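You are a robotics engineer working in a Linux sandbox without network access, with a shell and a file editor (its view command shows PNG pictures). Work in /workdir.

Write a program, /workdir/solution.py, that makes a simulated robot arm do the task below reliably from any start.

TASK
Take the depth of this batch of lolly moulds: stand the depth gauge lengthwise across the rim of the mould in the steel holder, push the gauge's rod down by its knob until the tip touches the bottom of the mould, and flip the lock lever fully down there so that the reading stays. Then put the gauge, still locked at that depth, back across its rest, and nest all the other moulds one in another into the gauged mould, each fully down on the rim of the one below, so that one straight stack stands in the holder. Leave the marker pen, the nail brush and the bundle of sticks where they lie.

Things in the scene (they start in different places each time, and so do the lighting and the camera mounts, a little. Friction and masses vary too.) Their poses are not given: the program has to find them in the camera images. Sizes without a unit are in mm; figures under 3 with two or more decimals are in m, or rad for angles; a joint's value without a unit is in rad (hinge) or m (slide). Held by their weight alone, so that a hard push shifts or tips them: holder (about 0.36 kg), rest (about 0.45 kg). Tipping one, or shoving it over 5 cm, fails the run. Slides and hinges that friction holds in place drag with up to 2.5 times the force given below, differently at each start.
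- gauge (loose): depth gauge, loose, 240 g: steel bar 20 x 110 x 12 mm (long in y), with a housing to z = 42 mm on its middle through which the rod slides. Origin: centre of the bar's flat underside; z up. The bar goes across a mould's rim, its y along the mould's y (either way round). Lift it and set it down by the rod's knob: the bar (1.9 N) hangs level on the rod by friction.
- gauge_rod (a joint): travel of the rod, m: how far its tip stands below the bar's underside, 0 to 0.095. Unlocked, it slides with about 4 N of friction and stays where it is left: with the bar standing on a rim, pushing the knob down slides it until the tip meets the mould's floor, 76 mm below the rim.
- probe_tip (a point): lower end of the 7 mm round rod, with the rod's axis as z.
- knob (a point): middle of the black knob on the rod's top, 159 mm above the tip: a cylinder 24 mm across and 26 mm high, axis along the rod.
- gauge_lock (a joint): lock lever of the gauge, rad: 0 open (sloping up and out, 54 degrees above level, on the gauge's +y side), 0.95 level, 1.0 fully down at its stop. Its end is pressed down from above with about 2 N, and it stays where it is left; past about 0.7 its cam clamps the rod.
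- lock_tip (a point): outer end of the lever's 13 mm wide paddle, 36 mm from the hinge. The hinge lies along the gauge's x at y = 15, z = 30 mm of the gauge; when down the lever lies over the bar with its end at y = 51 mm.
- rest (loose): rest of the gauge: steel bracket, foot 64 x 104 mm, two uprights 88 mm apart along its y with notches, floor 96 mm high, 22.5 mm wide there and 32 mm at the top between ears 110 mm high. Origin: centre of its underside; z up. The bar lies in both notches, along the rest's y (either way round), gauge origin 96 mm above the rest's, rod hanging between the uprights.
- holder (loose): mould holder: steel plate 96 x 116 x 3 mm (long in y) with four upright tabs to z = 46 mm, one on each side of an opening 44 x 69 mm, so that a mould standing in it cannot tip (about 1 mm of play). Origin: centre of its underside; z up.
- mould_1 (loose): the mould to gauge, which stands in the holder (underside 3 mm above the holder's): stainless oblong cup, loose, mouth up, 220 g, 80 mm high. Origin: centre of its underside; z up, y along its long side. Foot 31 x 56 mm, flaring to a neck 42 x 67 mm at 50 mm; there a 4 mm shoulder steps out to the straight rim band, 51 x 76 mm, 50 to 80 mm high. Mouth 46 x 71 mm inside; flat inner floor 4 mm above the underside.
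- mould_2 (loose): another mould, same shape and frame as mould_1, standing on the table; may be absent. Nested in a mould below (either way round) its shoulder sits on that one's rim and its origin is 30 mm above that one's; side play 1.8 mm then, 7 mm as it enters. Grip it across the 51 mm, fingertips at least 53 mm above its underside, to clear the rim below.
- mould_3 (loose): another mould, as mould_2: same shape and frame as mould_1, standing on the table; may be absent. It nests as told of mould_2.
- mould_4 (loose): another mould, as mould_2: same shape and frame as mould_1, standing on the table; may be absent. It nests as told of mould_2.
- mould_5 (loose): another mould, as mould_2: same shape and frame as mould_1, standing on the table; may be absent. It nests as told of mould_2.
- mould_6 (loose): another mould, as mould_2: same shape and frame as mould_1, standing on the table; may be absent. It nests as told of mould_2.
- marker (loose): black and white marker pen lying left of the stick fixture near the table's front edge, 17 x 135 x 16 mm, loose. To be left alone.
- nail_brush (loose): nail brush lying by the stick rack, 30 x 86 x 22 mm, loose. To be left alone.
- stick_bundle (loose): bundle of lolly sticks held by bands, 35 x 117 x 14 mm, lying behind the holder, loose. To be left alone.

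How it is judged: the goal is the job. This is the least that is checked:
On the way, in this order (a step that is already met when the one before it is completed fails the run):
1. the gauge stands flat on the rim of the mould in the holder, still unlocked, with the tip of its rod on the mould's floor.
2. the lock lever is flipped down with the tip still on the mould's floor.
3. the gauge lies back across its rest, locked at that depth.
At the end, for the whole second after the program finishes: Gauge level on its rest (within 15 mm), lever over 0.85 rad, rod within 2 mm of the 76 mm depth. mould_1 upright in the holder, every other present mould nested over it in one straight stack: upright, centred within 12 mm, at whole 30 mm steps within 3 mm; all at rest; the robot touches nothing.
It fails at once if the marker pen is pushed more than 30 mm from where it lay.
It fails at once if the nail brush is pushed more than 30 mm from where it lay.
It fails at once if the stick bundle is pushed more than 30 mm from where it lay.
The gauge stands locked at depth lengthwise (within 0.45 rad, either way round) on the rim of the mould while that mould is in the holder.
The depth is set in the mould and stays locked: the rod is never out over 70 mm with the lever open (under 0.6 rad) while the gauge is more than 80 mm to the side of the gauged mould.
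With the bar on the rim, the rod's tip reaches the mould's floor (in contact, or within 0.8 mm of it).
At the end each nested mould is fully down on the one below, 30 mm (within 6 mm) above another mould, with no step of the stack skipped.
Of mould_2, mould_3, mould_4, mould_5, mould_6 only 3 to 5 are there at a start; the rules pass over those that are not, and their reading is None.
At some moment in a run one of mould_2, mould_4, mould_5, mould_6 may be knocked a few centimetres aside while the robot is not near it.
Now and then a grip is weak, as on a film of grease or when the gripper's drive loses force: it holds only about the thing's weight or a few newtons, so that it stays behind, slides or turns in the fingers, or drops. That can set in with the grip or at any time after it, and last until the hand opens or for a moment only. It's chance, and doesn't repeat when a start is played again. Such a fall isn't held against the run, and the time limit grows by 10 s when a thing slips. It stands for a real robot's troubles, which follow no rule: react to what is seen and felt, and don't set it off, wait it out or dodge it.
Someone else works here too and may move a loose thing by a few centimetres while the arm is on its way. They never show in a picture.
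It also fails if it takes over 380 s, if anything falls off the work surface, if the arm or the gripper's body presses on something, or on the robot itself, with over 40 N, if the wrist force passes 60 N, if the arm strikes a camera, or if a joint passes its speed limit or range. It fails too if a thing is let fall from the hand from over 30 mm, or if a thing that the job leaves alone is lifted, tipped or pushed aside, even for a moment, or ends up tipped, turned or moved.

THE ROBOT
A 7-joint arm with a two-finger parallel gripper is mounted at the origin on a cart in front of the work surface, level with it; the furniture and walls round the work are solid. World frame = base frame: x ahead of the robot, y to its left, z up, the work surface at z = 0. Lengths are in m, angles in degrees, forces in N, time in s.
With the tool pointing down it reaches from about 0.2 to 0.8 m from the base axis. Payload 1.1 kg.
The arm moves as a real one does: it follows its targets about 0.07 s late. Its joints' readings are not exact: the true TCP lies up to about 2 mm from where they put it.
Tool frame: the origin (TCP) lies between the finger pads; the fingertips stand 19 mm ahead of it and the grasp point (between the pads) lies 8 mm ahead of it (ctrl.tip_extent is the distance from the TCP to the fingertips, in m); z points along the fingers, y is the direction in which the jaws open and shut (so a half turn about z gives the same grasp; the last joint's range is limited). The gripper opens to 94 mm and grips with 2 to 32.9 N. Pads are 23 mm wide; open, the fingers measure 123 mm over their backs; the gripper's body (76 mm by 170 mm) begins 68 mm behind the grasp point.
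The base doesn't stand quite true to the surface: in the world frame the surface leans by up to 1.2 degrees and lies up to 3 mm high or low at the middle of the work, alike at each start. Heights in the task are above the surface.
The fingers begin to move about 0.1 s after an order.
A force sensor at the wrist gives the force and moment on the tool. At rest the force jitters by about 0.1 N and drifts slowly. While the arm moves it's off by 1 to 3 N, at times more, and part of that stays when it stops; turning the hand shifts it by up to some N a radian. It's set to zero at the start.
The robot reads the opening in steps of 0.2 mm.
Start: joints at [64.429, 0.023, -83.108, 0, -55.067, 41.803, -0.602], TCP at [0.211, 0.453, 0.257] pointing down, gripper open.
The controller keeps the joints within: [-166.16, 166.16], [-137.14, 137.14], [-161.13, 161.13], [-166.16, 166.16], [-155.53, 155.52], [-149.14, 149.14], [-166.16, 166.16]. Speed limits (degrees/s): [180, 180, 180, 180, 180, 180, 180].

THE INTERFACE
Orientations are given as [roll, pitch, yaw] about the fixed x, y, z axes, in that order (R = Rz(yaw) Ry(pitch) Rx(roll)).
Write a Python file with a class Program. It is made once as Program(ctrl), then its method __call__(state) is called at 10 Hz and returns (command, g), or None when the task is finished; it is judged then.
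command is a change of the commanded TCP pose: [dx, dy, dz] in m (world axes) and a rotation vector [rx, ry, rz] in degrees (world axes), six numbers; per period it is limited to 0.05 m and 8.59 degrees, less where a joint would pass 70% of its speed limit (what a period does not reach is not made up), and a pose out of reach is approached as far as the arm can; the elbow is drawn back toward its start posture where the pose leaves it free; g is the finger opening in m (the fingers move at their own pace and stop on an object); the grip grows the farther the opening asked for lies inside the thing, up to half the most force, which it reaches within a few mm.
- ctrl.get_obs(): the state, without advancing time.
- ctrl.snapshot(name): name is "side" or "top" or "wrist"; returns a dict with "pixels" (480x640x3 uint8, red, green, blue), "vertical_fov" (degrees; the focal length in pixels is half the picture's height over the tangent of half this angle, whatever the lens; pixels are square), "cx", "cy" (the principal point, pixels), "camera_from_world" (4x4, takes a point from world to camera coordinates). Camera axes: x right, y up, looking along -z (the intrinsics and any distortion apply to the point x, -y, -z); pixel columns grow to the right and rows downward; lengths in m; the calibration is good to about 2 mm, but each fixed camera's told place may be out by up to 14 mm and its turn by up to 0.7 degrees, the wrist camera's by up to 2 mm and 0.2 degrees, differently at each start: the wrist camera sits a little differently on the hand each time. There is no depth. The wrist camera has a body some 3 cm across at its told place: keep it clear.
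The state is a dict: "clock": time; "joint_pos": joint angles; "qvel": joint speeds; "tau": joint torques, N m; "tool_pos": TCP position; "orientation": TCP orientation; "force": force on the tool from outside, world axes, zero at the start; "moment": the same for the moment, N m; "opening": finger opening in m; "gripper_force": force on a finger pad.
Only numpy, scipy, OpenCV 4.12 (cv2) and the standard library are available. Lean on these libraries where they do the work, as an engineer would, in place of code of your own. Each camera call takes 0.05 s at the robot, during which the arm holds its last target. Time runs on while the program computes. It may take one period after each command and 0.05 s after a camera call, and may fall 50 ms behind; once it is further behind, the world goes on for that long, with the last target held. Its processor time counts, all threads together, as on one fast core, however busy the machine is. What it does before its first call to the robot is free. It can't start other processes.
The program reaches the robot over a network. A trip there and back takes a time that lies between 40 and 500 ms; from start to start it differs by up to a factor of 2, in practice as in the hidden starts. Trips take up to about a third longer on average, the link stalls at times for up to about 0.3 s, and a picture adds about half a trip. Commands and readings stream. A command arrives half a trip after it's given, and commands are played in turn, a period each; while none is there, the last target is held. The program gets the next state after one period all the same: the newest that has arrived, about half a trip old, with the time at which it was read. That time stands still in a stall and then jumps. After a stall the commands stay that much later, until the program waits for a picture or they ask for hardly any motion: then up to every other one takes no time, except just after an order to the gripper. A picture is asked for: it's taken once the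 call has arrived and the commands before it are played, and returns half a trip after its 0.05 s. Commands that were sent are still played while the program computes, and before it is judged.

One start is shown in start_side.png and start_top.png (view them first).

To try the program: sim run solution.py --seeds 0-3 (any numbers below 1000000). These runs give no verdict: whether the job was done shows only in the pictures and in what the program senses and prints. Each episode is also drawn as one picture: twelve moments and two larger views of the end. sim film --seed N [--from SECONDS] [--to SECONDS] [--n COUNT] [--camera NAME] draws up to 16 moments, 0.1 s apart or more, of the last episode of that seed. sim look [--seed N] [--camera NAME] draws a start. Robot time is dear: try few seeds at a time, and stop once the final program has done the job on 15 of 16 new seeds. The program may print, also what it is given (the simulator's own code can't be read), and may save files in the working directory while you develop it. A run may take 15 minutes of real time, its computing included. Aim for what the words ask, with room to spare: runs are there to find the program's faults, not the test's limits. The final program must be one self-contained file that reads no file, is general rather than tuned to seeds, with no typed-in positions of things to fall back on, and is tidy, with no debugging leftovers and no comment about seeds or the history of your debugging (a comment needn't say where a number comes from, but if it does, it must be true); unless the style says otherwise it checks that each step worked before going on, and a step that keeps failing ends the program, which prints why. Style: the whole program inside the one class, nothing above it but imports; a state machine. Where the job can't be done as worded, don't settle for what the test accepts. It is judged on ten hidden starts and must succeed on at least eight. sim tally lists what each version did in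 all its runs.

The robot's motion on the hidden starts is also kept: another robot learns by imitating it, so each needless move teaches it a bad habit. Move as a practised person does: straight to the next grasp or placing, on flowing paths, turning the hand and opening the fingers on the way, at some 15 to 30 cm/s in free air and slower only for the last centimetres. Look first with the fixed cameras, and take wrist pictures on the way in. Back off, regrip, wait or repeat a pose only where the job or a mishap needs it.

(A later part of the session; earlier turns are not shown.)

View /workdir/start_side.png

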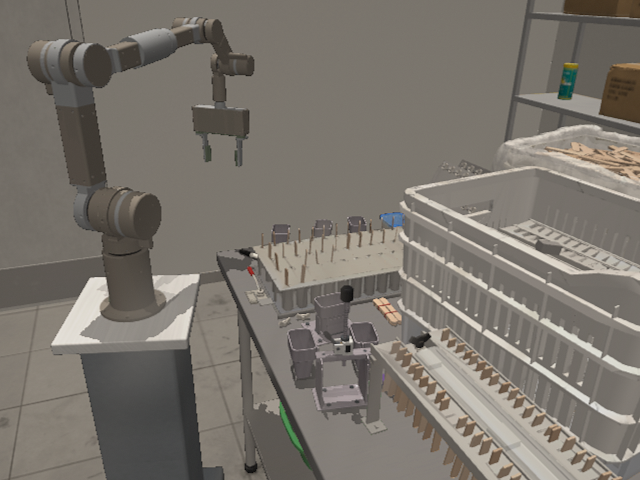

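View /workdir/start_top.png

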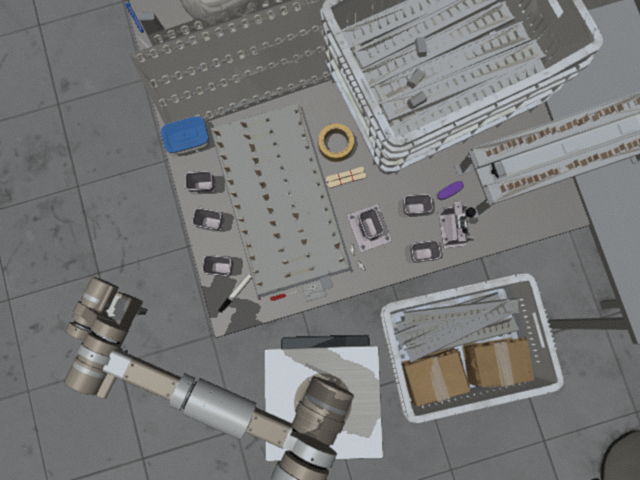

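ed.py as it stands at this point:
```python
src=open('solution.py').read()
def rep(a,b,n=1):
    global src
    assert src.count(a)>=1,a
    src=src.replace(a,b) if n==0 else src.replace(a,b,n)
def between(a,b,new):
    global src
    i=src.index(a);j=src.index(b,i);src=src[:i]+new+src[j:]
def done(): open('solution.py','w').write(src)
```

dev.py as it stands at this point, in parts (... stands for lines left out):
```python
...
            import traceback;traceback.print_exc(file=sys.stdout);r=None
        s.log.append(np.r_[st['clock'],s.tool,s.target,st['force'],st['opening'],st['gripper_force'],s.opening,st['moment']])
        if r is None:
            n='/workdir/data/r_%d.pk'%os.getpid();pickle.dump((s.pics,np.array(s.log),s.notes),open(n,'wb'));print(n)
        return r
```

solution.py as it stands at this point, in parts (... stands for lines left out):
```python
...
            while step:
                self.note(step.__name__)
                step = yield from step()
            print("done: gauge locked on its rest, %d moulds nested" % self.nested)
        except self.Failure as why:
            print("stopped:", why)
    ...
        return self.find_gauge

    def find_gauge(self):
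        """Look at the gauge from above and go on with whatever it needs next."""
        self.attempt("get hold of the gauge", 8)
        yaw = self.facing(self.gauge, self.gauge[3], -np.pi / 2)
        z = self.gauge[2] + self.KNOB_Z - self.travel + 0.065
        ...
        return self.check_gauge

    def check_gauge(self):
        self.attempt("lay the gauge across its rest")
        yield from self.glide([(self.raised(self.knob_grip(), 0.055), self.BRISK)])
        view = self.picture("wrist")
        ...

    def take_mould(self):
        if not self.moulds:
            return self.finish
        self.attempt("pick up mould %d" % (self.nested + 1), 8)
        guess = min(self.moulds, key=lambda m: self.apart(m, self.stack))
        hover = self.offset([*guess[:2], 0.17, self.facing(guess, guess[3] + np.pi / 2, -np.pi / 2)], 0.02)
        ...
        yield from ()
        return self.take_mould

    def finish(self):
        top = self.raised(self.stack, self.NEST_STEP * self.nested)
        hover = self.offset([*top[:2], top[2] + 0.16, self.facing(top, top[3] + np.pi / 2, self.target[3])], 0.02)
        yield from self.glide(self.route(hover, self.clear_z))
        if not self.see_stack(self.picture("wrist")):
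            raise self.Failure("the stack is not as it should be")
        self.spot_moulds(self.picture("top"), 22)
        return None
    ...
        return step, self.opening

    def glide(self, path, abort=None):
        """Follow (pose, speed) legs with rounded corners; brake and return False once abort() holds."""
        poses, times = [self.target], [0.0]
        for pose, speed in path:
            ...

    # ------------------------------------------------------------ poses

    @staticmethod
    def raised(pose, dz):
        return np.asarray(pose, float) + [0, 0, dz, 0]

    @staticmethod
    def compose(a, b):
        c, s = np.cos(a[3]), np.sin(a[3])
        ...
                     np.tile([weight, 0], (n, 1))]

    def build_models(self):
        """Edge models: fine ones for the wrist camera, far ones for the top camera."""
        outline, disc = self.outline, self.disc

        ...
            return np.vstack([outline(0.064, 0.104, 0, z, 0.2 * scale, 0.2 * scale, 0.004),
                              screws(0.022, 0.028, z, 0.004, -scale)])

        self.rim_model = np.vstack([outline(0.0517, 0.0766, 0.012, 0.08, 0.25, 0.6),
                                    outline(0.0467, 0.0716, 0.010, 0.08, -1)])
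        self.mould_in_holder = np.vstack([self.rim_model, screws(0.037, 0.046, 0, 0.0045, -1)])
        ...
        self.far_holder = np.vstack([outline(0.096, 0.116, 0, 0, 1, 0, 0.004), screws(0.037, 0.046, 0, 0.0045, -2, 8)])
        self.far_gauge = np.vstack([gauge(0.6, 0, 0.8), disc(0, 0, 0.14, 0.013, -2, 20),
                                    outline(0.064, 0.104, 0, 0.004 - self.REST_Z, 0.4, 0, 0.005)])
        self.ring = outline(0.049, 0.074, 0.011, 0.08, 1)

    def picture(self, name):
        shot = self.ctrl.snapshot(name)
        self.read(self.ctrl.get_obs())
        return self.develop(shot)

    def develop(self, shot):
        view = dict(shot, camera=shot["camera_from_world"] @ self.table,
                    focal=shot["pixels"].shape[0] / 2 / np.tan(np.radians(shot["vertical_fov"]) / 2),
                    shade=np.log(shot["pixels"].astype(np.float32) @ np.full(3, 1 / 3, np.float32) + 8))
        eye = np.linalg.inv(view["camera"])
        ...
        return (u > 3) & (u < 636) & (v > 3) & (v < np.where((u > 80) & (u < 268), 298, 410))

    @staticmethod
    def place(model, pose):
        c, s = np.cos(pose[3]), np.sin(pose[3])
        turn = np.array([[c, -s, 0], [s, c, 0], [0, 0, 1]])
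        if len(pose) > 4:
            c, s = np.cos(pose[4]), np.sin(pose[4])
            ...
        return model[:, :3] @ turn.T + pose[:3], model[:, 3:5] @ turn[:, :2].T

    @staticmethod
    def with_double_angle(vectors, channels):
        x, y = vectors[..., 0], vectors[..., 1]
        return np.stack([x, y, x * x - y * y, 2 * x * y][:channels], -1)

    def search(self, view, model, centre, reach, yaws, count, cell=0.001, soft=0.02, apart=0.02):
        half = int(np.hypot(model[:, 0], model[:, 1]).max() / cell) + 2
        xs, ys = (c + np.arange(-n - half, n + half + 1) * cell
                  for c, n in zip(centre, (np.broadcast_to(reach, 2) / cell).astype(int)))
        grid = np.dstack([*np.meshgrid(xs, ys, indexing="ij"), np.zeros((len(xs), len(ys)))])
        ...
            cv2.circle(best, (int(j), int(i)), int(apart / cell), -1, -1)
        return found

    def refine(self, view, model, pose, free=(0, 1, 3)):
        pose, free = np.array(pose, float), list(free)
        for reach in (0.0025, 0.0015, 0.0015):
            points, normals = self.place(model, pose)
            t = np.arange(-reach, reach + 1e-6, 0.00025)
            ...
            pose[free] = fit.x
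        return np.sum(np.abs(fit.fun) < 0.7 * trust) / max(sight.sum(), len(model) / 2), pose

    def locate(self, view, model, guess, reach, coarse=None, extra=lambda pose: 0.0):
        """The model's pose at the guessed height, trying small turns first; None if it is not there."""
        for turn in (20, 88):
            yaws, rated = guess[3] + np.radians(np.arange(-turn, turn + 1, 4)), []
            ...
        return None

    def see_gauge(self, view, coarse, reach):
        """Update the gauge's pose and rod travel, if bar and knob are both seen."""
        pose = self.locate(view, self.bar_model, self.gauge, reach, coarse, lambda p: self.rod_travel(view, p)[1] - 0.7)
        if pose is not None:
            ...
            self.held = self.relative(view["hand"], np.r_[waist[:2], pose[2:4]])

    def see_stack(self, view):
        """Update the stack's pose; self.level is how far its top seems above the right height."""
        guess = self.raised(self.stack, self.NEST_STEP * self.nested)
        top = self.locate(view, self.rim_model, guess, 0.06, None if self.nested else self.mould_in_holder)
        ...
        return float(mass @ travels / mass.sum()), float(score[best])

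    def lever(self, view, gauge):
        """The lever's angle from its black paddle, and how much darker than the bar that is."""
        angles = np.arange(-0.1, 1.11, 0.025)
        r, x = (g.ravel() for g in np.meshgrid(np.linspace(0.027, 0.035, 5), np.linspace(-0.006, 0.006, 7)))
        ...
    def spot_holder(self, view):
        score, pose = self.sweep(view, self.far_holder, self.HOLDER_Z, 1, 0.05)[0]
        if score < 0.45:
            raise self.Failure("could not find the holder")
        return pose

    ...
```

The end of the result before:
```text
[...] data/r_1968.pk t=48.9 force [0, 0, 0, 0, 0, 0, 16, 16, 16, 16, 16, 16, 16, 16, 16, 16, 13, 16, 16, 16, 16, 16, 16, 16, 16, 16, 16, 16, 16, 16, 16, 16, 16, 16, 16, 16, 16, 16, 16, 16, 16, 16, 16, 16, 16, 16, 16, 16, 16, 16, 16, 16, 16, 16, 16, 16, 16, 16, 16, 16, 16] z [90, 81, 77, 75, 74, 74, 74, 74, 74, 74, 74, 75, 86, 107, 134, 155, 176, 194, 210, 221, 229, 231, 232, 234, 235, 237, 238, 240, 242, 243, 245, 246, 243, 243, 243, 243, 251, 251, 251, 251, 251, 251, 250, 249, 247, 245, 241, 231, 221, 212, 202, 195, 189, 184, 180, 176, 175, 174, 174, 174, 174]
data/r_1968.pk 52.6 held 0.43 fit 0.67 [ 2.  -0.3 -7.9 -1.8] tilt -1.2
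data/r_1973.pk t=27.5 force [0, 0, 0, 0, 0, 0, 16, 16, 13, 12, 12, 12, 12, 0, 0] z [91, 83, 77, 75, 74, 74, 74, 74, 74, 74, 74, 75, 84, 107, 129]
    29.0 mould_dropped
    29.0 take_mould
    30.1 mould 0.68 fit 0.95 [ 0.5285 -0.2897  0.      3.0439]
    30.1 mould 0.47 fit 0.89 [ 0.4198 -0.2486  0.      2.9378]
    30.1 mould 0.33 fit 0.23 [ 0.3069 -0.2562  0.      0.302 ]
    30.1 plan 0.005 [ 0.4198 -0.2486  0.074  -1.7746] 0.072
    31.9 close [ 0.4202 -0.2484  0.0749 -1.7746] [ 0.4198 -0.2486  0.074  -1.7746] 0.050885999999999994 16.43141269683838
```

```bash
cd /workdir; cat > probe.py <<'E'
import sys
sys.path.insert(0,'/workdir')
import numpy as np, solution
np.set_printoptions(precision=4,suppress=True,linewidth=220)
class Program(solution.Program):
    def run(s):
        yield from s.survey()
        yield from s.glide([(np.array([.45,0,.25,-np.pi/2]),.25)])
        for y,z,yaw,x0 in [(-.245,.11,-90,.51),(-.28,.11,-90,.525),(-.28,.11,-75,.515),(-.28,.17,-90,.525),(-.16,.2,-90,.51),(-.17,.2,-180,.50)]:
            q=np.array([x0,y,z,np.radians(yaw)])
            yield from s.glide([(np.r_[.49,s.target[1],.2,s.target[3]],.2),(np.r_[.49,y,.2,q[3]],.2),(q,.15)])
            yield from s.wait(.6,lambda:False);f0=s.state['force'].copy()
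            while np.linalg.norm(s.state['force']-f0)<3.5 and s.target[0]<x0+.065:
                yield s.command(s.target+[.001,0,0,0])
            print(y,z,yaw,s.tool,s.state['force']-f0)
E
sim run probe.py --seeds 10
```

```text
seed 10: ran (46.65 s, 1.76 s of it while the program computed)
  peaks (forces smoothed over 0.04 s; joint_speed as a share of its limit): {'wrist_N': 24.89, 'joint_speed': 0.39}; upsets: ['mould_5 knocked at 15.7 s']
  printed:
    -0.245 0.11 -90 [ 0.5439 -0.2448  0.1108 -1.5705] [-6.3287 -0.4863  1.9986]
    -0.28 0.11 -90 [ 0.5593 -0.2797  0.1108 -1.5706] [-4.2625 -0.8045  1.0256]
    -0.28 0.11 -75 [ 0.5581 -0.2795  0.1108 -1.3086] [-5.1873 -0.6296  1.4532]
    -0.28 0.17 -90 [ 0.5592 -0.2796  0.1708 -1.5706] [-4.4534 -0.2102  1.8138]
    -0.16 0.2 -90 [ 0.5343 -0.159   0.2005 -1.5689] [-3.4526  3.5886  0.1372]
    -0.17 0.2 -180 [ 0.5605 -0.1692  0.2006 -3.1409] [-1.9874  2.0713  0.1633]
seed 10 drawn, picture: /workdir/pics/film_42_10.png
1 run
```

```bash
cd /workdir; cp solution.py v2.py; cat > solution.py <<'E'
import cv2
import numpy as np
from scipy.optimize import least_squares
from scipy.spatial.transform import Rotation


class Program:
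    """Gauge the mould in the holder, put the gauge back on its rest, nest the other moulds.

    A state machine: each state is a generator method that yields one command a period and returns
    the next state. Poses are [x, y, z, yaw] in the table's frame, the hand pointing down on it.
    The top camera says roughly where things are; edge models fitted to wrist pictures, taken on
    the way in, say exactly. Lengths are in m, angles in rad, forces in N.
    """

    # The cell: the table's plane, the area searched, and the fixed furniture to keep clear of.
    TABLE_Z, TABLE_SLOPE = 0.0005, (0.009, 0.0033)
    AREA_CENTRE, AREA_REACH = (0.51, 0.0), (0.22, 0.48)
    CRATE = ((0.75, -0.11), (0.62, -0.165), (0.613, -0.19), (0.622, -0.22), (0.74, -0.49))
    FIXTURE, FIXTURE_H = ((0.76, 0.03), (0.355, -0.08), (0.29, 0.165), (0.76, 0.29)), 0.07
    OVER_STICKS = 0.145

    # The hand.
    PERIOD = 0.1
    FAST, BRISK, CAREFUL, SLOW, CREEP = 0.27, 0.16, 0.09, 0.05, 0.007
    TURN_RATE = np.radians(70)
    FINGER, FIRM = 0.0145, 14.0

    # The things.
    MOULD_W, MOULD_L, MOULD_H, NEST_STEP, MOULD_GRIP_Z = 0.051, 0.076, 0.080, 0.030, 0.074
    HOLDER_Z, REST_Z, EARS_Z = 0.003, 0.096, 0.110
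    KNOB_Z, KNOB_W, DEPTH, ROUND_KNOB = 0.159, 0.024, 0.076, 0.050
    FEWEST_MOULDS, MOST_MOULDS = 3, 5

    class Failure(Exception):
        """A step that keeps failing; it ends the program."""

    def __init__(self, ctrl):
        cv2.setNumThreads(1)
        self.ctrl = ctrl
        self.table = np.eye(4)
        self.table[:3, :3] = Rotation.from_rotvec([self.TABLE_SLOPE[1], -self.TABLE_SLOPE[0], 0]).as_matrix()
        self.table[2, 3] = self.TABLE_Z
        self.build_models()
        self.tries = {}
        self.travel, self.locked = 0.0, False       # the gauge's rod and lever
        self.nested, self.mislaid = 0, 0            # moulds in the stack, and dropped ones not found again
        self.ruled_out = []                         # places that a close look showed to hold no mould
        self.opening = 0.094
        self.clear_z = 0.0                          # height at which the empty hand may move sideways
        self.machine = self.run()

    def __call__(self, state):
        self.read(state)
        return next(self.machine, None)

    def run(self):
        try:
            self.survey()
            step = self.find_gauge
            while step:
                step = yield from step()
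            print("done: gauge locked on its rest, %d moulds nested" % self.nested)
        except self.Failure as why:
            print("stopped:", why)

    def attempt(self, what, most=4):
        """Count a try at a step, from 0."""
        count = self.tries.get(what, 0)
        if count >= most:
            raise self.Failure("could not " + what)
        self.tries[what] = count + 1
        return count

    def survey(self):
        """Note the camera's mount and the link's lag, and find everything with the top camera."""
        self.target = self.tool.copy()
        self.attitude = Rotation.from_euler("xyz", self.state["orientation"], degrees=True)
        hand = np.eye(4)
        hand[:3, :3], hand[:3, 3] = self.attitude.as_matrix(), self.state["tool_pos"]
        start = self.state["clock"]
        self.mount = self.ctrl.snapshot("wrist")["camera_from_world"] @ hand
        view = self.picture("top")
        self.lag = float(np.clip((self.state["clock"] - start) / 2, 0.35, 0.7))
        self.stack = self.spot_holder(view)
        self.gauge = self.spot_gauge(view)
        self.rest = self.gauge * [1, 1, 0, 1]
        self.moulds = self.spot_moulds(view, 20)

    # ------------------------------------------------------------------ states: the gauge

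    def find_gauge(self):
        """Look at the gauge from above and go on with whatever it needs next."""
        self.attempt("get hold of the gauge", 8)
        on_rest = self.apart(self.gauge, self.rest) < self.apart(self.gauge, self.stack)
        self.gauge[2] = self.REST_Z if on_rest else self.HOLDER_Z + self.MOULD_H
        z = self.gauge[2] + self.KNOB_Z - self.travel + 0.065
        above = np.array([*self.gauge[:2], z, self.facing(self.gauge, self.gauge[3], -np.pi / 2)])
        self.opening = 0.070
        for ahead, higher in ((0, 0), (-0.025, 0.02), (0.025, 0.02)):
            yield from self.glide(self.route(self.offset(self.raised(above, higher), ahead)))
            view = self.picture("wrist")
            if self.see_gauge(view, self.gauge_on_rest if on_rest else self.bar_model, 0.06):
                break
        else:
            raise self.Failure("the gauge lies neither on its rest nor on the mould")
        if self.locked and on_rest:
            return self.check_gauge
        if not self.locked:
            both_ways = (self.gauge, self.gauge + [0, 0, 0, np.pi])
            self.gauge = max(both_ways, key=lambda pose: self.lever(view, pose)[1])
        if on_rest:
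            self.rest = self.gauge * [1, 1, 0, 1]
        if not (yield from self.grip_knob()):
            return self.find_gauge
        return self.return_gauge if self.locked else self.stand_gauge

    def stand_gauge(self):
        """Stand the gauge on the mould's rim and push the rod down until the floor is felt."""
        rim = self.raised(self.stack, self.MOULD_H)
        path = []
        if not self.stands_on(rim):
            bar_z = max(self.EARS_Z + 0.03, rim[2] + self.travel + 0.025)
            above = self.hand_for([*rim[:2], bar_z, rim[3]], self.target[3])
            for ahead in (0.05, 0.085, 0.12):
                if not (yield from self.carry(above[2], self.offset(above, ahead), 0.10)):
                    return self.find_gauge
                view = self.picture("wrist")
                if self.see_stack(view):
                    break
            else:
                raise self.Failure("could not find the mould in the holder")
            self.see_held_gauge(view)
            stand = self.hand_for(self.raised(self.stack, self.MOULD_H), self.target[3])
            self.gauge = self.compose(stand, self.held)
            path = [(self.at_height(stand, above[2]), self.BRISK), (self.raised(stand, 0.01), self.CAREFUL)]
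        bottom = self.raised(self.hand_for(self.gauge, self.target[3]), self.travel - self.DEPTH)
        pushed = yield from self.press(path + [(self.raised(bottom, 0.004), self.SLOW)], bottom, 11.0, 0.006)
        yield from self.release(self.ROUND_KNOB)
        self.clear_z = self.gauge[2] + self.KNOB_Z - self.travel + 0.045
        if (pushed and self.see_gauge(self.picture("wrist"), self.bar_model, 0.012)
                and self.travel > self.DEPTH - 0.005 and self.stands_on(self.raised(self.stack, self.MOULD_H))):
            return self.flip_lever
        return self.find_gauge

    def flip_lever(self):
        """With the knob between the open fingers, one fingertip follows the lever's arc to its stop."""
        self.attempt("flip the lock lever down")
        self.travel = self.DEPTH
        yaw = self.knob_grip()[3]

        def fingertip_at(y, z):
            hand = [0, y - self.ROUND_KNOB / 2 - self.FINGER, z + self.ctrl.tip_extent, 0]
            return np.r_[self.compose(self.gauge, hand)[:3], yaw]

        arc = [(fingertip_at(0.035, 0.064), self.SLOW), (fingertip_at(0.041, 0.050), 0.04),
               (fingertip_at(0.044, 0.038), 0.03)]
        at_stop = yield from self.press(arc, fingertip_at(0.044, 0.031), 7.0, 0.003, holding=False)
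        yield from self.glide([(self.knob_grip(), self.CAREFUL)])
        view = self.picture("wrist")
        if not self.see_gauge(view, self.bar_model, 0.012):
            self.locked = at_stop
            return self.find_gauge
        if not self.lever_down(view):
            return self.flip_lever
        self.locked, self.travel = True, self.DEPTH
        return self.return_gauge if (yield from self.grip_knob()) else self.find_gauge

    def return_gauge(self):
        """Lift the locked gauge until its rod clears the moulds and lay it in the rest's notches."""
        bar_z = self.HOLDER_Z + self.MOULD_H + self.DEPTH + 0.03
        above = self.hand_for([*self.rest[:2], bar_z, self.rest[3]], self.target[3])
        for ahead in (0, 0.03, 0.06):
            if not (yield from self.carry(above[2], self.offset(above, ahead), self.BRISK)):
                return self.find_gauge
            view = self.picture("wrist")
            rest = self.locate(view, self.rest_model, self.rest, 0.06, 1.1)
            if rest is not None:
                break
        else:
            raise self.Failure("could not find the gauge's rest")
        self.see_held_gauge(view)
        lay = self.hand_for(self.raised(rest, self.REST_Z), self.target[3])
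        self.rest, self.gauge = rest, self.compose(lay, self.held)
        path = [(self.raised(lay, 0.07), self.BRISK), (self.raised(lay, 0.025), self.BRISK),
                (self.raised(lay, 0.003), self.SLOW)]
        yield from self.press(path, lay, 2.5, 0.003)
        yield from self.release(0.060)
        return self.check_gauge

    def check_gauge(self):
        """On the way up, see that the gauge lies in the notches, still locked at depth."""
        self.attempt("lay the gauge across its rest")
        self.clear_z = self.knob_grip()[2] + 0.055
        yield from self.glide([(self.at_height(self.target, max(self.clear_z, self.target[2])), self.BRISK)])
        view = self.picture("wrist")
        if not self.see_gauge(view, self.gauge_on_rest, 0.03):
            return self.find_gauge
        if abs(self.travel - self.DEPTH) > 0.008 or not self.lever_down(view):
            raise self.Failure("the gauge has not kept its reading")
        self.travel = self.DEPTH
        off = self.relative(self.rest, self.gauge)
        if abs(off[0]) > 0.004 or abs(off[1]) > 0.009 or abs(np.sin(off[3])) > 0.07:
            return self.return_gauge if (yield from self.grip_knob()) else self.find_gauge
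        self.see_moulds(view, (self.rest + self.stack) / 2)
        return self.take_mould

    # ------------------------------------------------------------------ states: the moulds

    def take_mould(self):
        """Look at the loose mould nearest to the stack on the way in, and grip it."""
        if not self.moulds:
            return self.finish
        self.attempt("pick up mould %d" % (self.nested + 1), 8)
        guess = min(self.moulds, key=lambda m: self.apart(m, self.stack))
        above = np.array([*guess[:2], 0.16, self.facing(guess, guess[3] + np.pi / 2, -np.pi / 2)])
        self.opening = 0.072
        for higher in (0, 0.07):
            yield from self.glide(self.route(self.kept_clear(self.offset(self.raised(above, higher), 0.02))))
            self.clear_z = self.target[2]
            near = [m for m in self.see_moulds(self.picture("wrist"), guess) if self.apart(m, guess) < 0.09]
            if near:
                break
        self.moulds = [m for m in self.moulds if m is not guess]
        if not near:
            self.ruled_out.append(guess)
            return self.take_mould
        near.sort(key=lambda m: self.apart(m, guess))
        plans = [(*self.plan_grip(m), m) for m in near]
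        room, grip, width, self.opening, mould = max(plans, key=lambda p: p[0])
        if room < 0:
            raise self.Failure("there is no room for the fingers round a mould")
        felt = self.state["force"][2]
        path = [(self.raised(grip, 0.055), self.BRISK), (self.raised(grip, 0.025), self.BRISK), (grip, self.CAREFUL)]
        if not (yield from self.glide(path, lambda: self.state["force"][2] > felt + 8)):
            return self.take_mould
        if not (yield from self.close(width, mould)):
            return self.take_mould
        self.moulds = [m for m in self.moulds if m is not mould]
        return self.nest_mould

    def nest_mould(self):
        """Carry the mould beside the stack, see both in one picture, and lower it until it is seated."""
        top = self.raised(self.stack, self.NEST_STEP * self.nested)
        clear = self.OVER_STICKS if self.apart(self.target, top) > 0.2 else self.EARS_Z
        end_on = self.gripped == self.MOULD_L
        above = self.hand_for([*top[:2], max(top[2] + self.MOULD_H + 0.025, clear), top[3]],
                              -np.pi / 2 if end_on else -np.pi)
        beside = [0.045, 0] if end_on else [0, -0.075 if self.relative(above, self.target)[1] < 0 else 0.09]
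        for further, higher in ((1, 0), (1.3, 0.03)):
            hover = self.kept_clear(self.compose(above, [*np.multiply(beside, further), higher, 0]))
            if not (yield from self.carry(clear - self.held[2], hover, 0.2)):
                return self.find_dropped
            view = self.picture("wrist")
            if self.see_stack(view):
                break
        else:
            raise self.Failure("the stack is not as it should be")
        self.see_held_mould(view)
        seat = self.hand_for(self.raised(self.stack, self.NEST_STEP * (self.nested + 1)), self.target[3])
        entry_z = seat[2] + self.MOULD_H - self.NEST_STEP + 0.022
        path = [(self.at_height(seat, max(entry_z, self.target[2] - 0.02)), self.BRISK),
                (self.raised(seat, 0.02), self.CAREFUL), (self.raised(seat, 0.003), self.SLOW)]
        if self.target[2] < entry_z - 0.008:
            path.insert(0, (self.at_height(self.target, entry_z), self.BRISK))
        seated = yield from self.press(path, seat, 2.5, 0.0025)
        self.clear_z = seat[2] + 0.055
        if self.dropped():
            return self.find_dropped
        short = self.tool[2] - seat[2]
        if short > 0.025:
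            self.attempt("get mould %d into the stack" % (self.nested + 1))
            yield from self.glide([(self.at_height(self.target, entry_z + 0.01), self.CAREFUL)])
            return self.nest_mould
        yield from self.release(self.gripped + 0.02)
        self.nested += 1
        return self.take_mould if seated and short < 0.003 else self.check_stack

    def find_dropped(self):
        """The mould has left the fingers: it is in the stack, or it stands somewhere below."""
        spot = self.compose(self.lost_at, self.held) * [1, 1, 0, 1]
        top = self.raised(self.stack, self.NEST_STEP * (self.nested + 1))
        self.opening, self.clear_z = 0.072, max(self.clear_z, self.target[2])
        near_stack = self.apart(spot, top) < 0.05
        z = top[2] + 0.16 if near_stack else np.clip(self.target[2], 0.16, 0.26)
        yield from self.glide(self.route(self.kept_clear(self.offset([*spot[:2], z, self.target[3]], 0.02))))
        view = self.picture("wrist")
        if near_stack and self.locate(view, self.rim_model, top, 0.02, 1.15) is not None:
            self.nested += 1
            return self.check_stack
        known = len(self.moulds)
        self.see_moulds(view, spot)
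        self.mislaid += len(self.moulds) == known
        return self.take_mould

    def check_stack(self):
        """See that the top mould is fully down; if it is not, take it again and seat it."""
        top = self.raised(self.stack, self.NEST_STEP * self.nested)
        above = np.array([*top[:2], top[2] + 0.16, self.facing(top, top[3] + np.pi / 2, -np.pi)])
        self.opening = 0.072
        yield from self.glide(self.route(self.offset(above, 0.02)))
        self.clear_z = self.target[2]
        view = self.picture("wrist")
        if self.see_stack(view) and self.level < 0.004:
            return self.take_mould if self.moulds else self.done
        self.attempt("seat mould %d fully" % self.nested)
        mould = self.see_sunk(view, self.rim_model, self.raised(top, 0.05), 0.055, 0.015, (0, 1, 2, 3))
        if mould is None:
            raise self.Failure("the stack is not as it should be")
        grip = np.array([*mould[:2], mould[2] + self.MOULD_GRIP_Z, self.facing(mould, mould[3] + np.pi / 2, -np.pi)])
        yield from self.glide([(self.raised(grip, 0.04), self.BRISK), (grip, self.CAREFUL)])
        if not (yield from self.close(self.MOULD_W, mould[:4])):
            return self.check_stack
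        self.nested -= 1
        yield from self.glide([(self.raised(grip, 0.08), self.CAREFUL)])
        return self.nest_mould

    def finish(self):
        yield from ()
        return self.check_stack

    def done(self):
        """A last look from the top for a mould that was missed or has rolled away."""
        if self.nested < self.MOST_MOULDS:
            self.moulds = self.spot_moulds(self.picture("top"), 23)
        if self.moulds:
            self.mislaid = max(self.mislaid - len(self.moulds), 0)
            return self.take_mould
        if self.mislaid or self.nested < self.FEWEST_MOULDS:
            raise self.Failure("a mould is missing or does not stand upright; %d are nested" % self.nested)
        yield from ()
        return None

    # ------------------------------------------------------------------ gripping

    def stands_on(self, rim):
        """Whether the gauge is lengthwise and central on this rim."""
        off = self.relative(rim, self.gauge)
        return bool(np.all(np.abs([*off[:3], np.sin(off[3])]) < [0.007, 0.009, 0.005, 0.2]))

    def knob_grip(self):
        """The hand's pose on the knob, the jaws along the bar."""
        z = self.gauge[2] + self.KNOB_Z - self.travel + 0.006
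        return np.array([*self.gauge[:2], z, self.facing(self.gauge, self.gauge[3], self.target[3])])

    def grip_knob(self):
        grip = self.knob_grip()
        self.opening, self.clear_z = self.ROUND_KNOB, grip[2] + 0.045
        if self.target[2] > grip[2] + 0.04:
            yield from self.glide([(self.raised(grip, 0.038), self.BRISK), (grip, self.CAREFUL)])
        elif self.apart(self.target, grip) > 0.002:
            yield from self.glide([(grip, self.SLOW)])
        return (yield from self.close(self.KNOB_W, self.gauge))

    def room(self, hand, opening, things):
        """Least sideways gap, up to 5 mm, between the hand and these points on the tops of things."""
        local = Rotation.from_euler("z", -hand[3]).apply(things - hand[:3])
        parts = [((0, 0), (0.0115, opening / 2 + self.FINGER), -self.ctrl.tip_extent),      # fingers
                 ((0, 0), (0.021, 0.085), 0.055), ((-0.028, 0), (0.028, 0.04), 0.055),      # body
                 ((-0.082, 0.023), (0.016, 0.016), 0.115)]                                  # camera
        return min((np.abs(local[local[:, 2] > bottom, :2] - centre) - half).max(1).min(initial=0.005)
                   for centre, half, bottom in parts)

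    def kept_clear(self, hand):
        """The pose, drawn back from the crate as far as needed."""
        while self.room(hand, 0.094, self.crate) < 0.005:
            hand = hand - [0.005, 0, 0, 0]
        return hand

    def plan_grip(self, mould):
        """Room, hand pose, width and opening: across the mould's middle if the things around allow."""
        things = [self.place(self.ring, m)[0] for m in self.moulds if m is not mould]
        things += [self.place(self.ring, self.raised(self.stack, self.NEST_STEP * self.nested))[0],
                   self.place(self.outline(0.06, 0.11, 0, self.EARS_Z, 1), self.rest)[0],
                   self.place(self.disc(0, 0, self.KNOB_Z - self.DEPTH + 0.013, 0.013, 1), self.gauge)[0]]
        things = np.vstack(things + [self.crate, self.fixture])
        plans = []
        for width, turn, prefer, shifts in ((self.MOULD_W, np.pi / 2, self.target[3], (0, -0.006, 0.006, -0.012, 0.012)),
                                            (self.MOULD_L, 0, -np.pi, (0,))):
            centred = [*mould[:2], self.MOULD_GRIP_Z, self.facing(mould, mould[3] + turn, prefer)]
            for grip in (self.offset(centred, shift) for shift in shifts):
                for opening in width + np.array([0.018, 0.013, 0.008]):
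                    plans.append((self.room(grip, opening, things), grip, width, opening))
        roomy = [p for p in plans if p[0] >= 0.004]
        return roomy[0] if roomy else max(plans, key=lambda p: p[0])

    def close(self, width, thing):
        """Shut the fingers on the thing; unless they hold it firmly, open them again and return False."""
        before, self.opening, self.gripped = self.opening, width - 0.012, width
        yield from self.wait(self.lag + 1.0, lambda: self.state["gripper_force"] > self.FIRM or self.dropped())
        self.held = self.relative(self.tool, thing)
        if abs(self.state["opening"] - width) < 0.004 and self.state["gripper_force"] > self.FIRM:
            return True
        yield from self.release(before)
        return False

    def release(self, opening):
        self.opening = min(opening, 0.094)
        for _ in range(2):
            yield self.command(self.target)

    def dropped(self):
        """Whether the fingers have shut on nothing; keeps the last place where they held the thing."""
        empty = self.state["opening"] < self.gripped - 0.006
        if not empty:
            self.lost_at = self.tool
        return empty

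    def carry(self, lift_z, goal, lift_speed):
        """Lift the held thing and take it to the goal; False if it leaves the fingers."""
        lift = self.at_height(self.target, max(lift_z, self.target[2]))
        return (yield from self.glide([(lift, lift_speed), (goal, self.FAST)], self.dropped))

    # ------------------------------------------------------------------ motion

    def read(self, state):
        turn = self.table[:3, :3].T
        x_axis = turn @ Rotation.from_euler("xyz", state["orientation"], degrees=True).apply([1, 0, 0])
        self.tool = np.r_[turn @ (state["tool_pos"] - self.table[:3, 3]), np.arctan2(x_axis[1], x_axis[0])]
        self.state = state

    def command(self, pose):
        turn = self.table[:3, :3]
        attitude = Rotation.from_matrix(turn) * Rotation.from_euler("xyz", [np.pi, 0, pose[3]])
        step = np.r_[turn @ (pose[:3] - self.target[:3]), (attitude * self.attitude.inv()).as_rotvec(degrees=True)]
        self.target, self.attitude = np.array(pose), attitude
        return step, self.opening

    def glide(self, path, abort=None):
        """Follow (pose, speed) legs with rounded corners; brake and return False once abort() holds."""
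        poses, times = [self.target], [0.0]
        for pose, speed in path:
            move = pose - poses[-1]
            times.append(times[-1] + max(np.linalg.norm(move[:3]) / speed, abs(move[3]) / self.TURN_RATE, 1e-3))
            poses.append(pose)
        smoothing = np.array([1, 2, 2, 1]) / 6
        ticks = np.arange(-2, np.ceil(times[-1] / self.PERIOD) + 4) * self.PERIOD
        track = [np.convolve(np.interp(ticks, times, axis), smoothing, "valid") for axis in np.transpose(poses)]
        for pose in np.transpose(track):
            if abort and abort():
                yield self.command((self.target + pose) / 2)
                return False
            yield self.command(pose)
        return True

    def route(self, goal):
        """Legs for the empty hand: up until it is clear, then over to the goal."""
        up = self.at_height(self.target, max(self.clear_z, self.target[2]))
        over = up + (goal - up) * min(0.08 / max(self.apart(up, goal), 1e-6), 0.7)
        return [(up, self.BRISK), (self.at_height(over, max(over[2], up[2])), self.FAST), (goal, self.FAST)]

    def wait(self, seconds, done):
        until = self.state["clock"] + seconds
        while self.state["clock"] < until and not done():
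            yield self.command(self.target)

    def press(self, path, contact, force, beyond, holding=True):
        """Come down a little beyond the expected contact and, if need be, creep on until it is felt."""
        def blocked():
            return self.state["force"][2] > force + 12 or holding and self.dropped()

        def felt():
            return self.state["force"][2] > force and self.tool[2] < contact[2] + 0.003 or blocked()

        yield from self.glide(path + [(self.raised(contact, -beyond), 0.025)], blocked)
        yield from self.wait(self.lag + 0.2, felt)
        while not felt() and self.target[2] > contact[2] - beyond - 0.007:
            yield self.command(self.raised(self.target, -self.CREEP * self.PERIOD))
        yield from self.wait(self.lag + 0.2, felt)
        return self.state["force"][2] > force

    # ------------------------------------------------------------------ poses

    @staticmethod
    def raised(pose, dz):
        return np.asarray(pose, float) + [0, 0, dz, 0]

    @staticmethod
    def at_height(pose, z):
        return np.array([pose[0], pose[1], z, pose[3]])

    @staticmethod
    def apart(a, b):
        return np.hypot(a[0] - b[0], a[1] - b[1])

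    @staticmethod
    def compose(a, b):
        c, s = np.cos(a[3]), np.sin(a[3])
        return np.array([a[0] + c * b[0] - s * b[1], a[1] + s * b[0] + c * b[1], a[2] + b[2], a[3] + b[3]])

    def relative(self, a, b):
        return self.compose([0, 0, 0, -a[3]], np.subtract(b, [a[0], a[1], a[2], 0]))

    def offset(self, hand, ahead):
        """The hand moved along its x axis, away from the camera's side."""
        return self.compose(hand, [ahead, 0, 0, 0])

    @staticmethod
    def facing(place, yaw, prefer):
        """The yaw, give or take half turns, nearest to the preferred one that the last joint allows."""
        options = yaw + np.pi * np.arange(-8, 9)
        options = options[np.abs(options - np.arctan2(place[1], place[0]) + np.pi) < np.radians(160)]
        return options[np.abs(options - prefer).argmin()]

    def hand_for(self, pose, prefer):
        """The hand's pose that puts the held thing at this pose, either way round."""
        yaw = self.facing(pose, pose[3] - self.held[3], prefer)
        return self.compose([*pose[:3], yaw], [*-self.held[:3], 0])

    # ------------------------------------------------------------------ seeing with the wrist camera

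    def locate(self, view, model, guess, reach, least, coarse=None, extra=lambda pose: 0.0):
        """The model's pose at the guessed height, trying small turns first; None if it is not there."""
        for turn in (20, 88):
            yaws, rated = guess[3] + np.radians(np.arange(-turn, turn + 1, 4)), []
            for score, pose in self.search(view, model if coarse is None else coarse, guess, reach, yaws, 3, apart=0.008):
                fit, pose = self.refine(view, model, pose)
                rated.append((score + fit + extra(pose), pose))
                if rated[-1][0] > 1.3:
                    break
            merit, pose = max(rated, key=lambda r: r[0], default=(0, None))
            if merit > least:
                return pose
        return None

    def see_gauge(self, view, coarse, reach):
        """Update the gauge's pose and rod travel, if bar and knob are both seen."""
        pose = self.locate(view, self.bar_model, self.gauge, reach, 0.85, coarse, lambda p: self.knob(view, p)[1] - 0.7)
        if pose is not None:
            self.gauge, self.travel = pose, self.knob(view, pose)[0]
        return pose is not None

    def knob(self, view, gauge):
        """The rod's travel from the black knob's lower outline, and how clearly that shows."""
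        toward = view["eye"] - gauge[:3]
        t = np.arctan2(toward[1], toward[0]) + np.radians(np.arange(-60, 61, 6))
        normals = np.c_[np.cos(t), np.sin(t), 0 * t]
        travels = np.arange(-0.01, 0.095, 0.0005)
        points = gauge[:3] + self.KNOB_W / 2 * normals + np.outer(self.KNOB_Z - 0.009 - travels, [0, 0, 1])[:, None]
        inside, outside = (self.sample(view, points + d * normals) for d in (-0.0008, 0.0008))
        score = np.tanh((outside - inside) / 0.6).mean(1)
        best = score.argmax()
        mass = np.clip(score - 0.8 * score[best], 0, None) * (np.abs(travels - travels[best]) < 0.005) + 1e-12
        return float(mass @ travels / mass.sum()), float(score[best])

    def lever(self, view, gauge):
        """The lever's angle from its black paddle, and how much darker than the bar that is."""
        angles = np.arange(-0.1, 1.11, 0.025)
        r, x = (g.ravel() for g in np.meshgrid(np.linspace(0.027, 0.035, 5), np.linspace(-0.006, 0.006, 7)))
        slope = 1.0 - angles[:, None]
        paddle = np.dstack([x + 0 * slope, 0.015 + r * np.cos(slope), 0.030 + r * np.sin(slope)])
        shade = self.sample(view, paddle @ Rotation.from_euler("z", gauge[3]).as_matrix().T + gauge[:3]).mean(1)
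        bar = self.sample(view, self.place(self.outline(0.012, 0.1, 0, 0.012, 1), gauge)[0][None])
        return angles[shade.argmin()], np.median(bar) - shade.min()

    def lever_down(self, view):
        angle, contrast = self.lever(view, self.gauge)
        return angle > 0.85 and contrast > 0.3

    def see_sunk(self, view, model, guess, depth, reach, free):
        """Pose and tilt of a thing that is at the guess or up to depth below it; None if it is not seen."""
        yaws = guess[3] + np.radians(np.arange(-12, 13, 3))
        found = [f for dz in np.arange(0, depth, 0.004) for f in self.search(view, model, self.raised(guess, -dz), reach, yaws, 1)]
        score, pose = max(found, key=lambda f: f[0], default=(0, guess))
        fit, pose = self.refine(view, model, np.r_[pose, 0], free)
        return pose if score + fit > 0.85 else None

    def see_held_gauge(self, view):
        """The gauge may have turned in the fingers."""
        pose = self.see_sunk(view, self.bar_model, self.compose(view["hand"], self.held), 0.02, 0.008, (0, 1, 3))
        if pose is not None:
            self.held[3] = pose[3] - view["hand"][3]

    def see_held_mould(self, view):
        """The mould may have slid or swung; seeing it with the stack also cancels the camera's offset."""
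        pose = self.see_sunk(view, self.rim_model, self.compose(view["hand"], self.held), 0.025, 0.008, (0, 1, 2, 3, 4))
        if pose is not None:
            waist = self.place(np.array([[0, 0, 0.03, 0, 0]]), pose)[0][0]
            self.held = self.relative(view["hand"], [*waist[:2], pose[2] - np.clip(self.level, -0.003, 0.003), pose[3]])

    def see_stack(self, view):
        """Update the stack's pose; self.level is how far its top seems above the right height."""
        model = self.rim_model if self.nested else self.mould_in_holder
        top = self.locate(view, model, self.raised(self.stack, self.NEST_STEP * self.nested), 0.06, 0.95)
        if top is not None:
            self.level = self.refine(view, model, top, (0, 1, 2, 3))[1][2] - top[2]
            self.stack = self.at_height(top, self.HOLDER_Z)
        return top is not None

    def see_moulds(self, view, centre):
        """Bring the list of loose moulds up to date round this place; returns those seen."""
        seen, yaws = [], np.radians(np.arange(0, 180, 5))
        for score, pose in self.search(view, self.rim_model, (*centre[:2], 0), 0.15, yaws, 5, 0.0015, apart=0.05):
            if score > 0.33 and self.apart(pose, self.stack) > 0.06:
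                fit, pose = self.refine(view, self.rim_model, pose)
                if score + fit > 1.1:
                    seen.append(pose)
        for pose in seen:
            same = min(self.moulds, key=lambda m: self.apart(m, pose), default=None)
            if same is not None and self.apart(same, pose) < 0.08:
                self.moulds = [m for m in self.moulds if m is not same]
        self.moulds = self.moulds + seen
        return seen

    # ------------------------------------------------------------------ seeing with the top camera

    def sweep(self, view, model, z, count, soft):
        yaws = np.radians(np.arange(0, 180, 7.5))
        return self.search(view, model, (*self.AREA_CENTRE, z), self.AREA_REACH, yaws, count, 0.002, soft)

    def spot_holder(self, view):
        score, pose = self.sweep(view, self.far_holder, self.HOLDER_Z, 1, 0.05)[0]
        if score < 0.45:
            raise self.Failure("could not find the holder")
        return pose

    def spot_gauge(self, view):
        """The best match of bar, rest and knob, a black knob counting for more."""
        knob = self.disc(0, 0, 0.14, 0.005, 1)
        found = [f for f in self.sweep(view, self.far_gauge, self.REST_Z, 8, 0.1) if self.on_free_table(f[1])]
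        if not found:
            raise self.Failure("could not find the gauge")
        return max(found, key=lambda f: f[0] - 0.25 * self.sample(view, self.place(knob, f[1])[0][None]).mean())[1]

    def spot_moulds(self, view, least):
        taken, moulds = [self.stack, self.rest, *self.ruled_out], []
        rated = [(36 * score + self.mould_likeness(view, pose), pose)
                 for score, pose in self.sweep(view, self.far_mould, 0, 30, 0.06)
                 if self.on_free_table(pose) and all(self.apart(pose, other) > 0.065 for other in taken)]
        for merit, pose in sorted(rated, key=lambda r: -r[0]):
            if merit > least and all(self.apart(pose, other) > 0.065 for other in moulds):
                moulds.append(pose)
        return moulds[:self.MOST_MOULDS - self.nested]

    def on_free_table(self, pose):
        return all(cv2.pointPolygonTest(np.float32(shape), (float(pose[0]), float(pose[1])), True) < -margin
                   for shape, margin in ((self.CRATE, 0.05), (self.FIXTURE, 0.0)))

    def mould_likeness(self, view, pose):
        """High for a thin bright ring round evenly dark walls, on plain ground."""
        options = []
        nudges = np.meshgrid([-0.002, 0, 0.002], [-0.002, 0, 0.002], [0], [-0.05, 0, 0.05])
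        outward = np.array([0, 0.005, -0.005, -0.009, 0.016, 0.022])
        for nudge in np.reshape(nudges, (4, -1)).T:
            points, normals = self.place(self.ring, pose + nudge)
            far = normals[:, :2] @ (pose[:2] - view["eye"][:2]) > 0
            shade = self.sample(view, points[:, None] + normals[:, None] * outward[:, None])
            outer, inner = np.tanh((shade[:, :1] - shade[:, 1:3]) / 0.15).T
            options.append((inner[far].mean() + outer.mean(), inner, outer, shade, far))
        _, inner, outer, shade, far = max(options, key=lambda o: o[0])
        wall, ground = shade[far, 2:4], shade[:, 4:]
        ring = 7 * inner[far].mean() + 7 * inner[~far].mean() + 8 * outer.mean() - 6 * np.minimum(inner, outer).mean()
        walls = 8 * (np.median(ground) - np.median(wall)) - 10 * wall.std()
        return ring + walls - 170 * np.median(np.abs(np.diff(ground, axis=0)))

E
python3 - <<'E'
v=open('v2.py').read()
t=v[v.index("    @staticmethod\n    def outline("):v.index("    def locate(")]
def rep(a,b):
    global t
    assert a in t,a
    t=t.replace(a,b)
rep('''0.011, 0.08, 1)

    def picture''','''0.011, 0.08, 1)
        self.crate, self.fixture = fence(self.CRATE, 1.0), fence(self.FIXTURE, self.FIXTURE_H)

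    def picture''')
rep('''        self.rim_model = np''','''        def fence(corners, z):
            return np.vstack([np.linspace([*a, z], [*b, z], 100) for a, b in zip(corners, corners[1:])])

        self.rim_model = np''')
rep('fine ones for the wrist camera, far ones for the top camera."""','fine ones for the wrist camera, far ones for the top camera; and the furniture."""')
rep("    def develop(self, shot):\n",'    def develop(self, shot):\n        """Add the log brightness, the camera in the table\'s frame and, for the wrist, the hand\'s pose."""\n')
rep("    def place(model, pose):\n",'    def place(model, pose):\n        """A model\'s points and normals at a pose; a fifth number tilts it about its x axis."""\n')
rep("apart=0.02):\n",'apart=0.02):\n        """Best (score, pose) matches of the model\'s edges, each height of it on its own rectified picture."""\n')
rep("free=(0, 1, 3)):\n",'free=(0, 1, 3)):\n        """Fit the free parts of the pose to the edges nearby; returns the share of edges met, and the pose."""\n')
rep("    def with_double_angle(vectors, channels):\n",'    def with_double_angle(vectors, channels):\n        """Directions, followed by their double angles, which are the same for opposite directions."""\n')
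open('solution.py','a').write("    # ------------------------------------------------------------------ edge models and their fitting\n\n"+t.rstrip()+"\n")
from ed import *
rep('''            return self.finish
''','''            return self.check_stack
''')
between("    def finish(self):","    def done(self)","")
rep("return self.take_mould if self.moulds else self.done","return self.take_mould if self.moulds or self.last_look() else None")
between("    def done(self):","    # ------------------------------------------------------------------ gripping",'''    def last_look(self):
        """Whether the top camera shows a mould that was missed or has come to stand elsewhere."""
        if self.nested < self.MOST_MOULDS:
            self.moulds = self.spot_moulds(self.picture("top"), 23)
        if not self.moulds and self.nested < self.due:
            raise self.Failure("a mould is missing or does not stand upright; %d are nested" % self.nested)
        return bool(self.moulds)

''')
rep("        self.nested, self.mislaid = 0, 0            # moulds in the stack, and dropped ones not found again\n","        self.nested = 0                             # moulds in the stack, the gauged one apart\n        self.due = self.FEWEST_MOULDS               # how many there are known to be for it\n        self.missing = 0                            # dropped and not seen again\n")
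rep('''        known = len(self.moulds)
        self.see_moulds(view, spot)
        self.mislaid += len(self.moulds) == known
''','''        known = len(self.moulds)
        self.see_moulds(view, spot)
        self.missing += len(self.moulds) == known
''')
rep('''        if not self.moulds and self.nested < self.due:
''','''        self.missing = max(self.missing - len(self.moulds), 0)
        if not self.moulds and (self.missing or self.nested < self.FEWEST_MOULDS):
''')
rep("        self.due = self.FEWEST_MOULDS               # how many there are known to be for it\n","")
done()
E
cat > dev.py <<'E'
import sys, os, pickle, inspect
sys.path.insert(0,'/workdir')
import numpy as np
import solution
np.set_printoptions(precision=4,suppress=True,linewidth=220)
B=solution.Program
class Program(B):
    def __init__(s,ctrl):
        s.log=[];s.pics=[];s.notes=[];s.fits=[];super().__init__(ctrl)
        for n in 'find_gauge stand_gauge flip_lever return_gauge check_gauge take_mould nest_mould find_dropped check_stack'.split():
            def w(f=getattr(s,n),n=n):
                s.note('STATE',n);return (yield from f())
            setattr(s,n,w)
    def note(s,*a):
        t=' '.join(str(x) for x in ('%.1f'%s.state['clock'],)+a);s.notes.append(t);print(t)
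    def develop(s,shot):
        s.pics.append(dict(shot,t=s.state['clock'],mount=s.mount));return super().develop(shot)
    def survey(s):
        super().survey();s.note('survey',s.lag,s.stack,s.gauge,np.array(s.moulds)[:,:2].ravel())
    def search(s,*a,**k):
        r=super().search(*a,**k);s.sc=[round(f[0],2) for f in r];return r
    def refine(s,*a):
        r=super().refine(*a);s.fits.append(round(float(r[0]),2));return r
    def locate(s,v,m,g,*a):
        s.fits=[];r=super().locate(v,m,g,*a);s.note('locate',s.sc,s.fits,r,None if r is None else ((r-g)*1000).round(1));return r
    def see_gauge(s,v,*a):
        r=super().see_gauge(v,*a);s.note('gauge',np.array(s.knob(v,s.gauge)),np.array(s.lever(v,s.gauge)));return r
    def see_stack(s,v):
        r=super().see_stack(v);s.note('level',r and round(s.level*1000,1));return r
    def see_sunk(s,v,m,g,*a):
        r=super().see_sunk(v,m,g,*a);s.note('held',s.fits[-1],None if r is None else ((s.relative(g,r[:4])-[0,0,0,0])*1000).round(1),r is not None and round(np.degrees(r[4]),1));return r
    def see_moulds(s,*a):
        s.fits=[];r=super().see_moulds(*a);s.note('moulds',s.sc,s.fits,np.array(r).ravel(),len(s.moulds));return r
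    def plan_grip(s,m):
        r=super().plan_grip(m);s.note('plan',round(r[0],4),round(s.apart(r[1],m),3),r[2:]);return r
    def close(s,*a):
        r=yield from super().close(*a);s.note('close',r,s.state['opening'],round(s.state['gripper_force'],1));return r
    def press(s,p,c,*a,**k):
        r=yield from super().press(p,c,*a,**k);s.note('press',r,((s.tool-c)[:3]*1000).round(1),round((s.target-c)[2]*1000,1),s.state['force'].round(1));return r
    def last_look(s):
        r=super().last_look();s.note('last',s.moulds);return r
    def __call__(s,st):
        try: r=super().__call__(st)
        except Exception:
            import traceback;traceback.print_exc(file=sys.stdout);r=None
        s.log.append(np.r_[st['clock'],s.tool,s.target,st['force'],st['opening'],st['gripper_force'],s.opening,st['moment']])
        if r is None:
            n='/workdir/data/r_%d.pk'%os.getpid();pickle.dump((s.pics,np.array(s.log),s.notes),open(n,'wb'));print(n)
        return r
E
cat > sm.sh <<'E'
grep -E "^seed [0-9]+:|peaks|done|stopped|data/|dropped|Error|Trace|None|False|last \[a" $1 | sed 's/peaks (forces smoothed over 0.04 s; joint_speed as a share of its limit)://' | cut -c1-220
E
mkdir -p data/old; mv data/r_* data/old; sim run dev.py --seeds 5,9,12-17 > o.txt; bash sm.sh o.txt; grep -o "plan.*" o.txt | sort | uniq -c
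```

```text
seed 5: ran (68.94 s, 5.89 s of it while the program computed)
   {'wrist_N': 25.78, 'joint_speed': 0.51}; upsets: ['mould_6 knocked at 54.3 s']
    done: gauge locked on its rest, 4 moulds nested
    /workdir/data/r_2368.pk
seed 9: ran (26.89 s, 2.79 s of it while the program computed)
   {'wrist_N': 17.84, 'joint_speed': 0.31}; upsets: ['mould_2 was moved 22 mm at 16.1 s']
    stopped: the gauge has not kept its reading
    /workdir/data/r_2369.pk
seed 12: ran (69.01 s, 6.53 s of it while the program computed)
   {'wrist_N': 23.97, 'joint_speed': 0.51}; upsets: ['mould_4 knocked at 14.7 s']
    done: gauge locked on its rest, 4 moulds nested
    /workdir/data/r_2371.pk
seed 13: ran (66.04 s, 6.01 s of it while the program computed)
   {'wrist_N': 20.98, 'joint_speed': 0.49}; upsets: ['mould_2 was moved 32 mm at 7.3 s', 'mould_2 knocked at 46.8 s']
    done: gauge locked on its rest, 4 moulds nested
    /workdir/data/r_2370.pk
seed 14: ran (59.18 s, 5.44 s of it while the program computed)
   {'wrist_N': 17.86, 'joint_speed': 0.33}; upsets: ['mould_6 knocked at 46.0 s']
    done: gauge locked on its rest, 3 moulds nested
    /workdir/data/r_2400.pk
seed 15: ran (55.09 s, 5.31 s of it while the program computed)
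   {'wrist_N': 13.02, 'joint_speed': 0.49}; upsets: ['mould_5 knocked at 33.0 s']
    done: gauge locked on its rest, 3 moulds nested
    /workdir/data/r_2410.pk
seed 16: ran (55.25 s, 5.42 s of it while the program computed)
   {'wrist_N': 16.08, 'joint_speed': 0.47}; upsets: ['mould_2 was moved 20 mm at 7.5 s']
    done: gauge locked on its rest, 3 moulds nested
    /workdir/data/r_2418.pk
seed 17: ran (55.66 s, 5.79 s of it while the program computed)
   {'wrist_N': 22.27, 'joint_speed': 0.51}; upsets: ['mould_4 knocked at 38.8 s']
    done: gauge locked on its rest, 3 moulds nested
    /workdir/data/r_2426.pk
     24 plan 0.005 0.0 (0.051, np.float64(0.06899999999999999))
```

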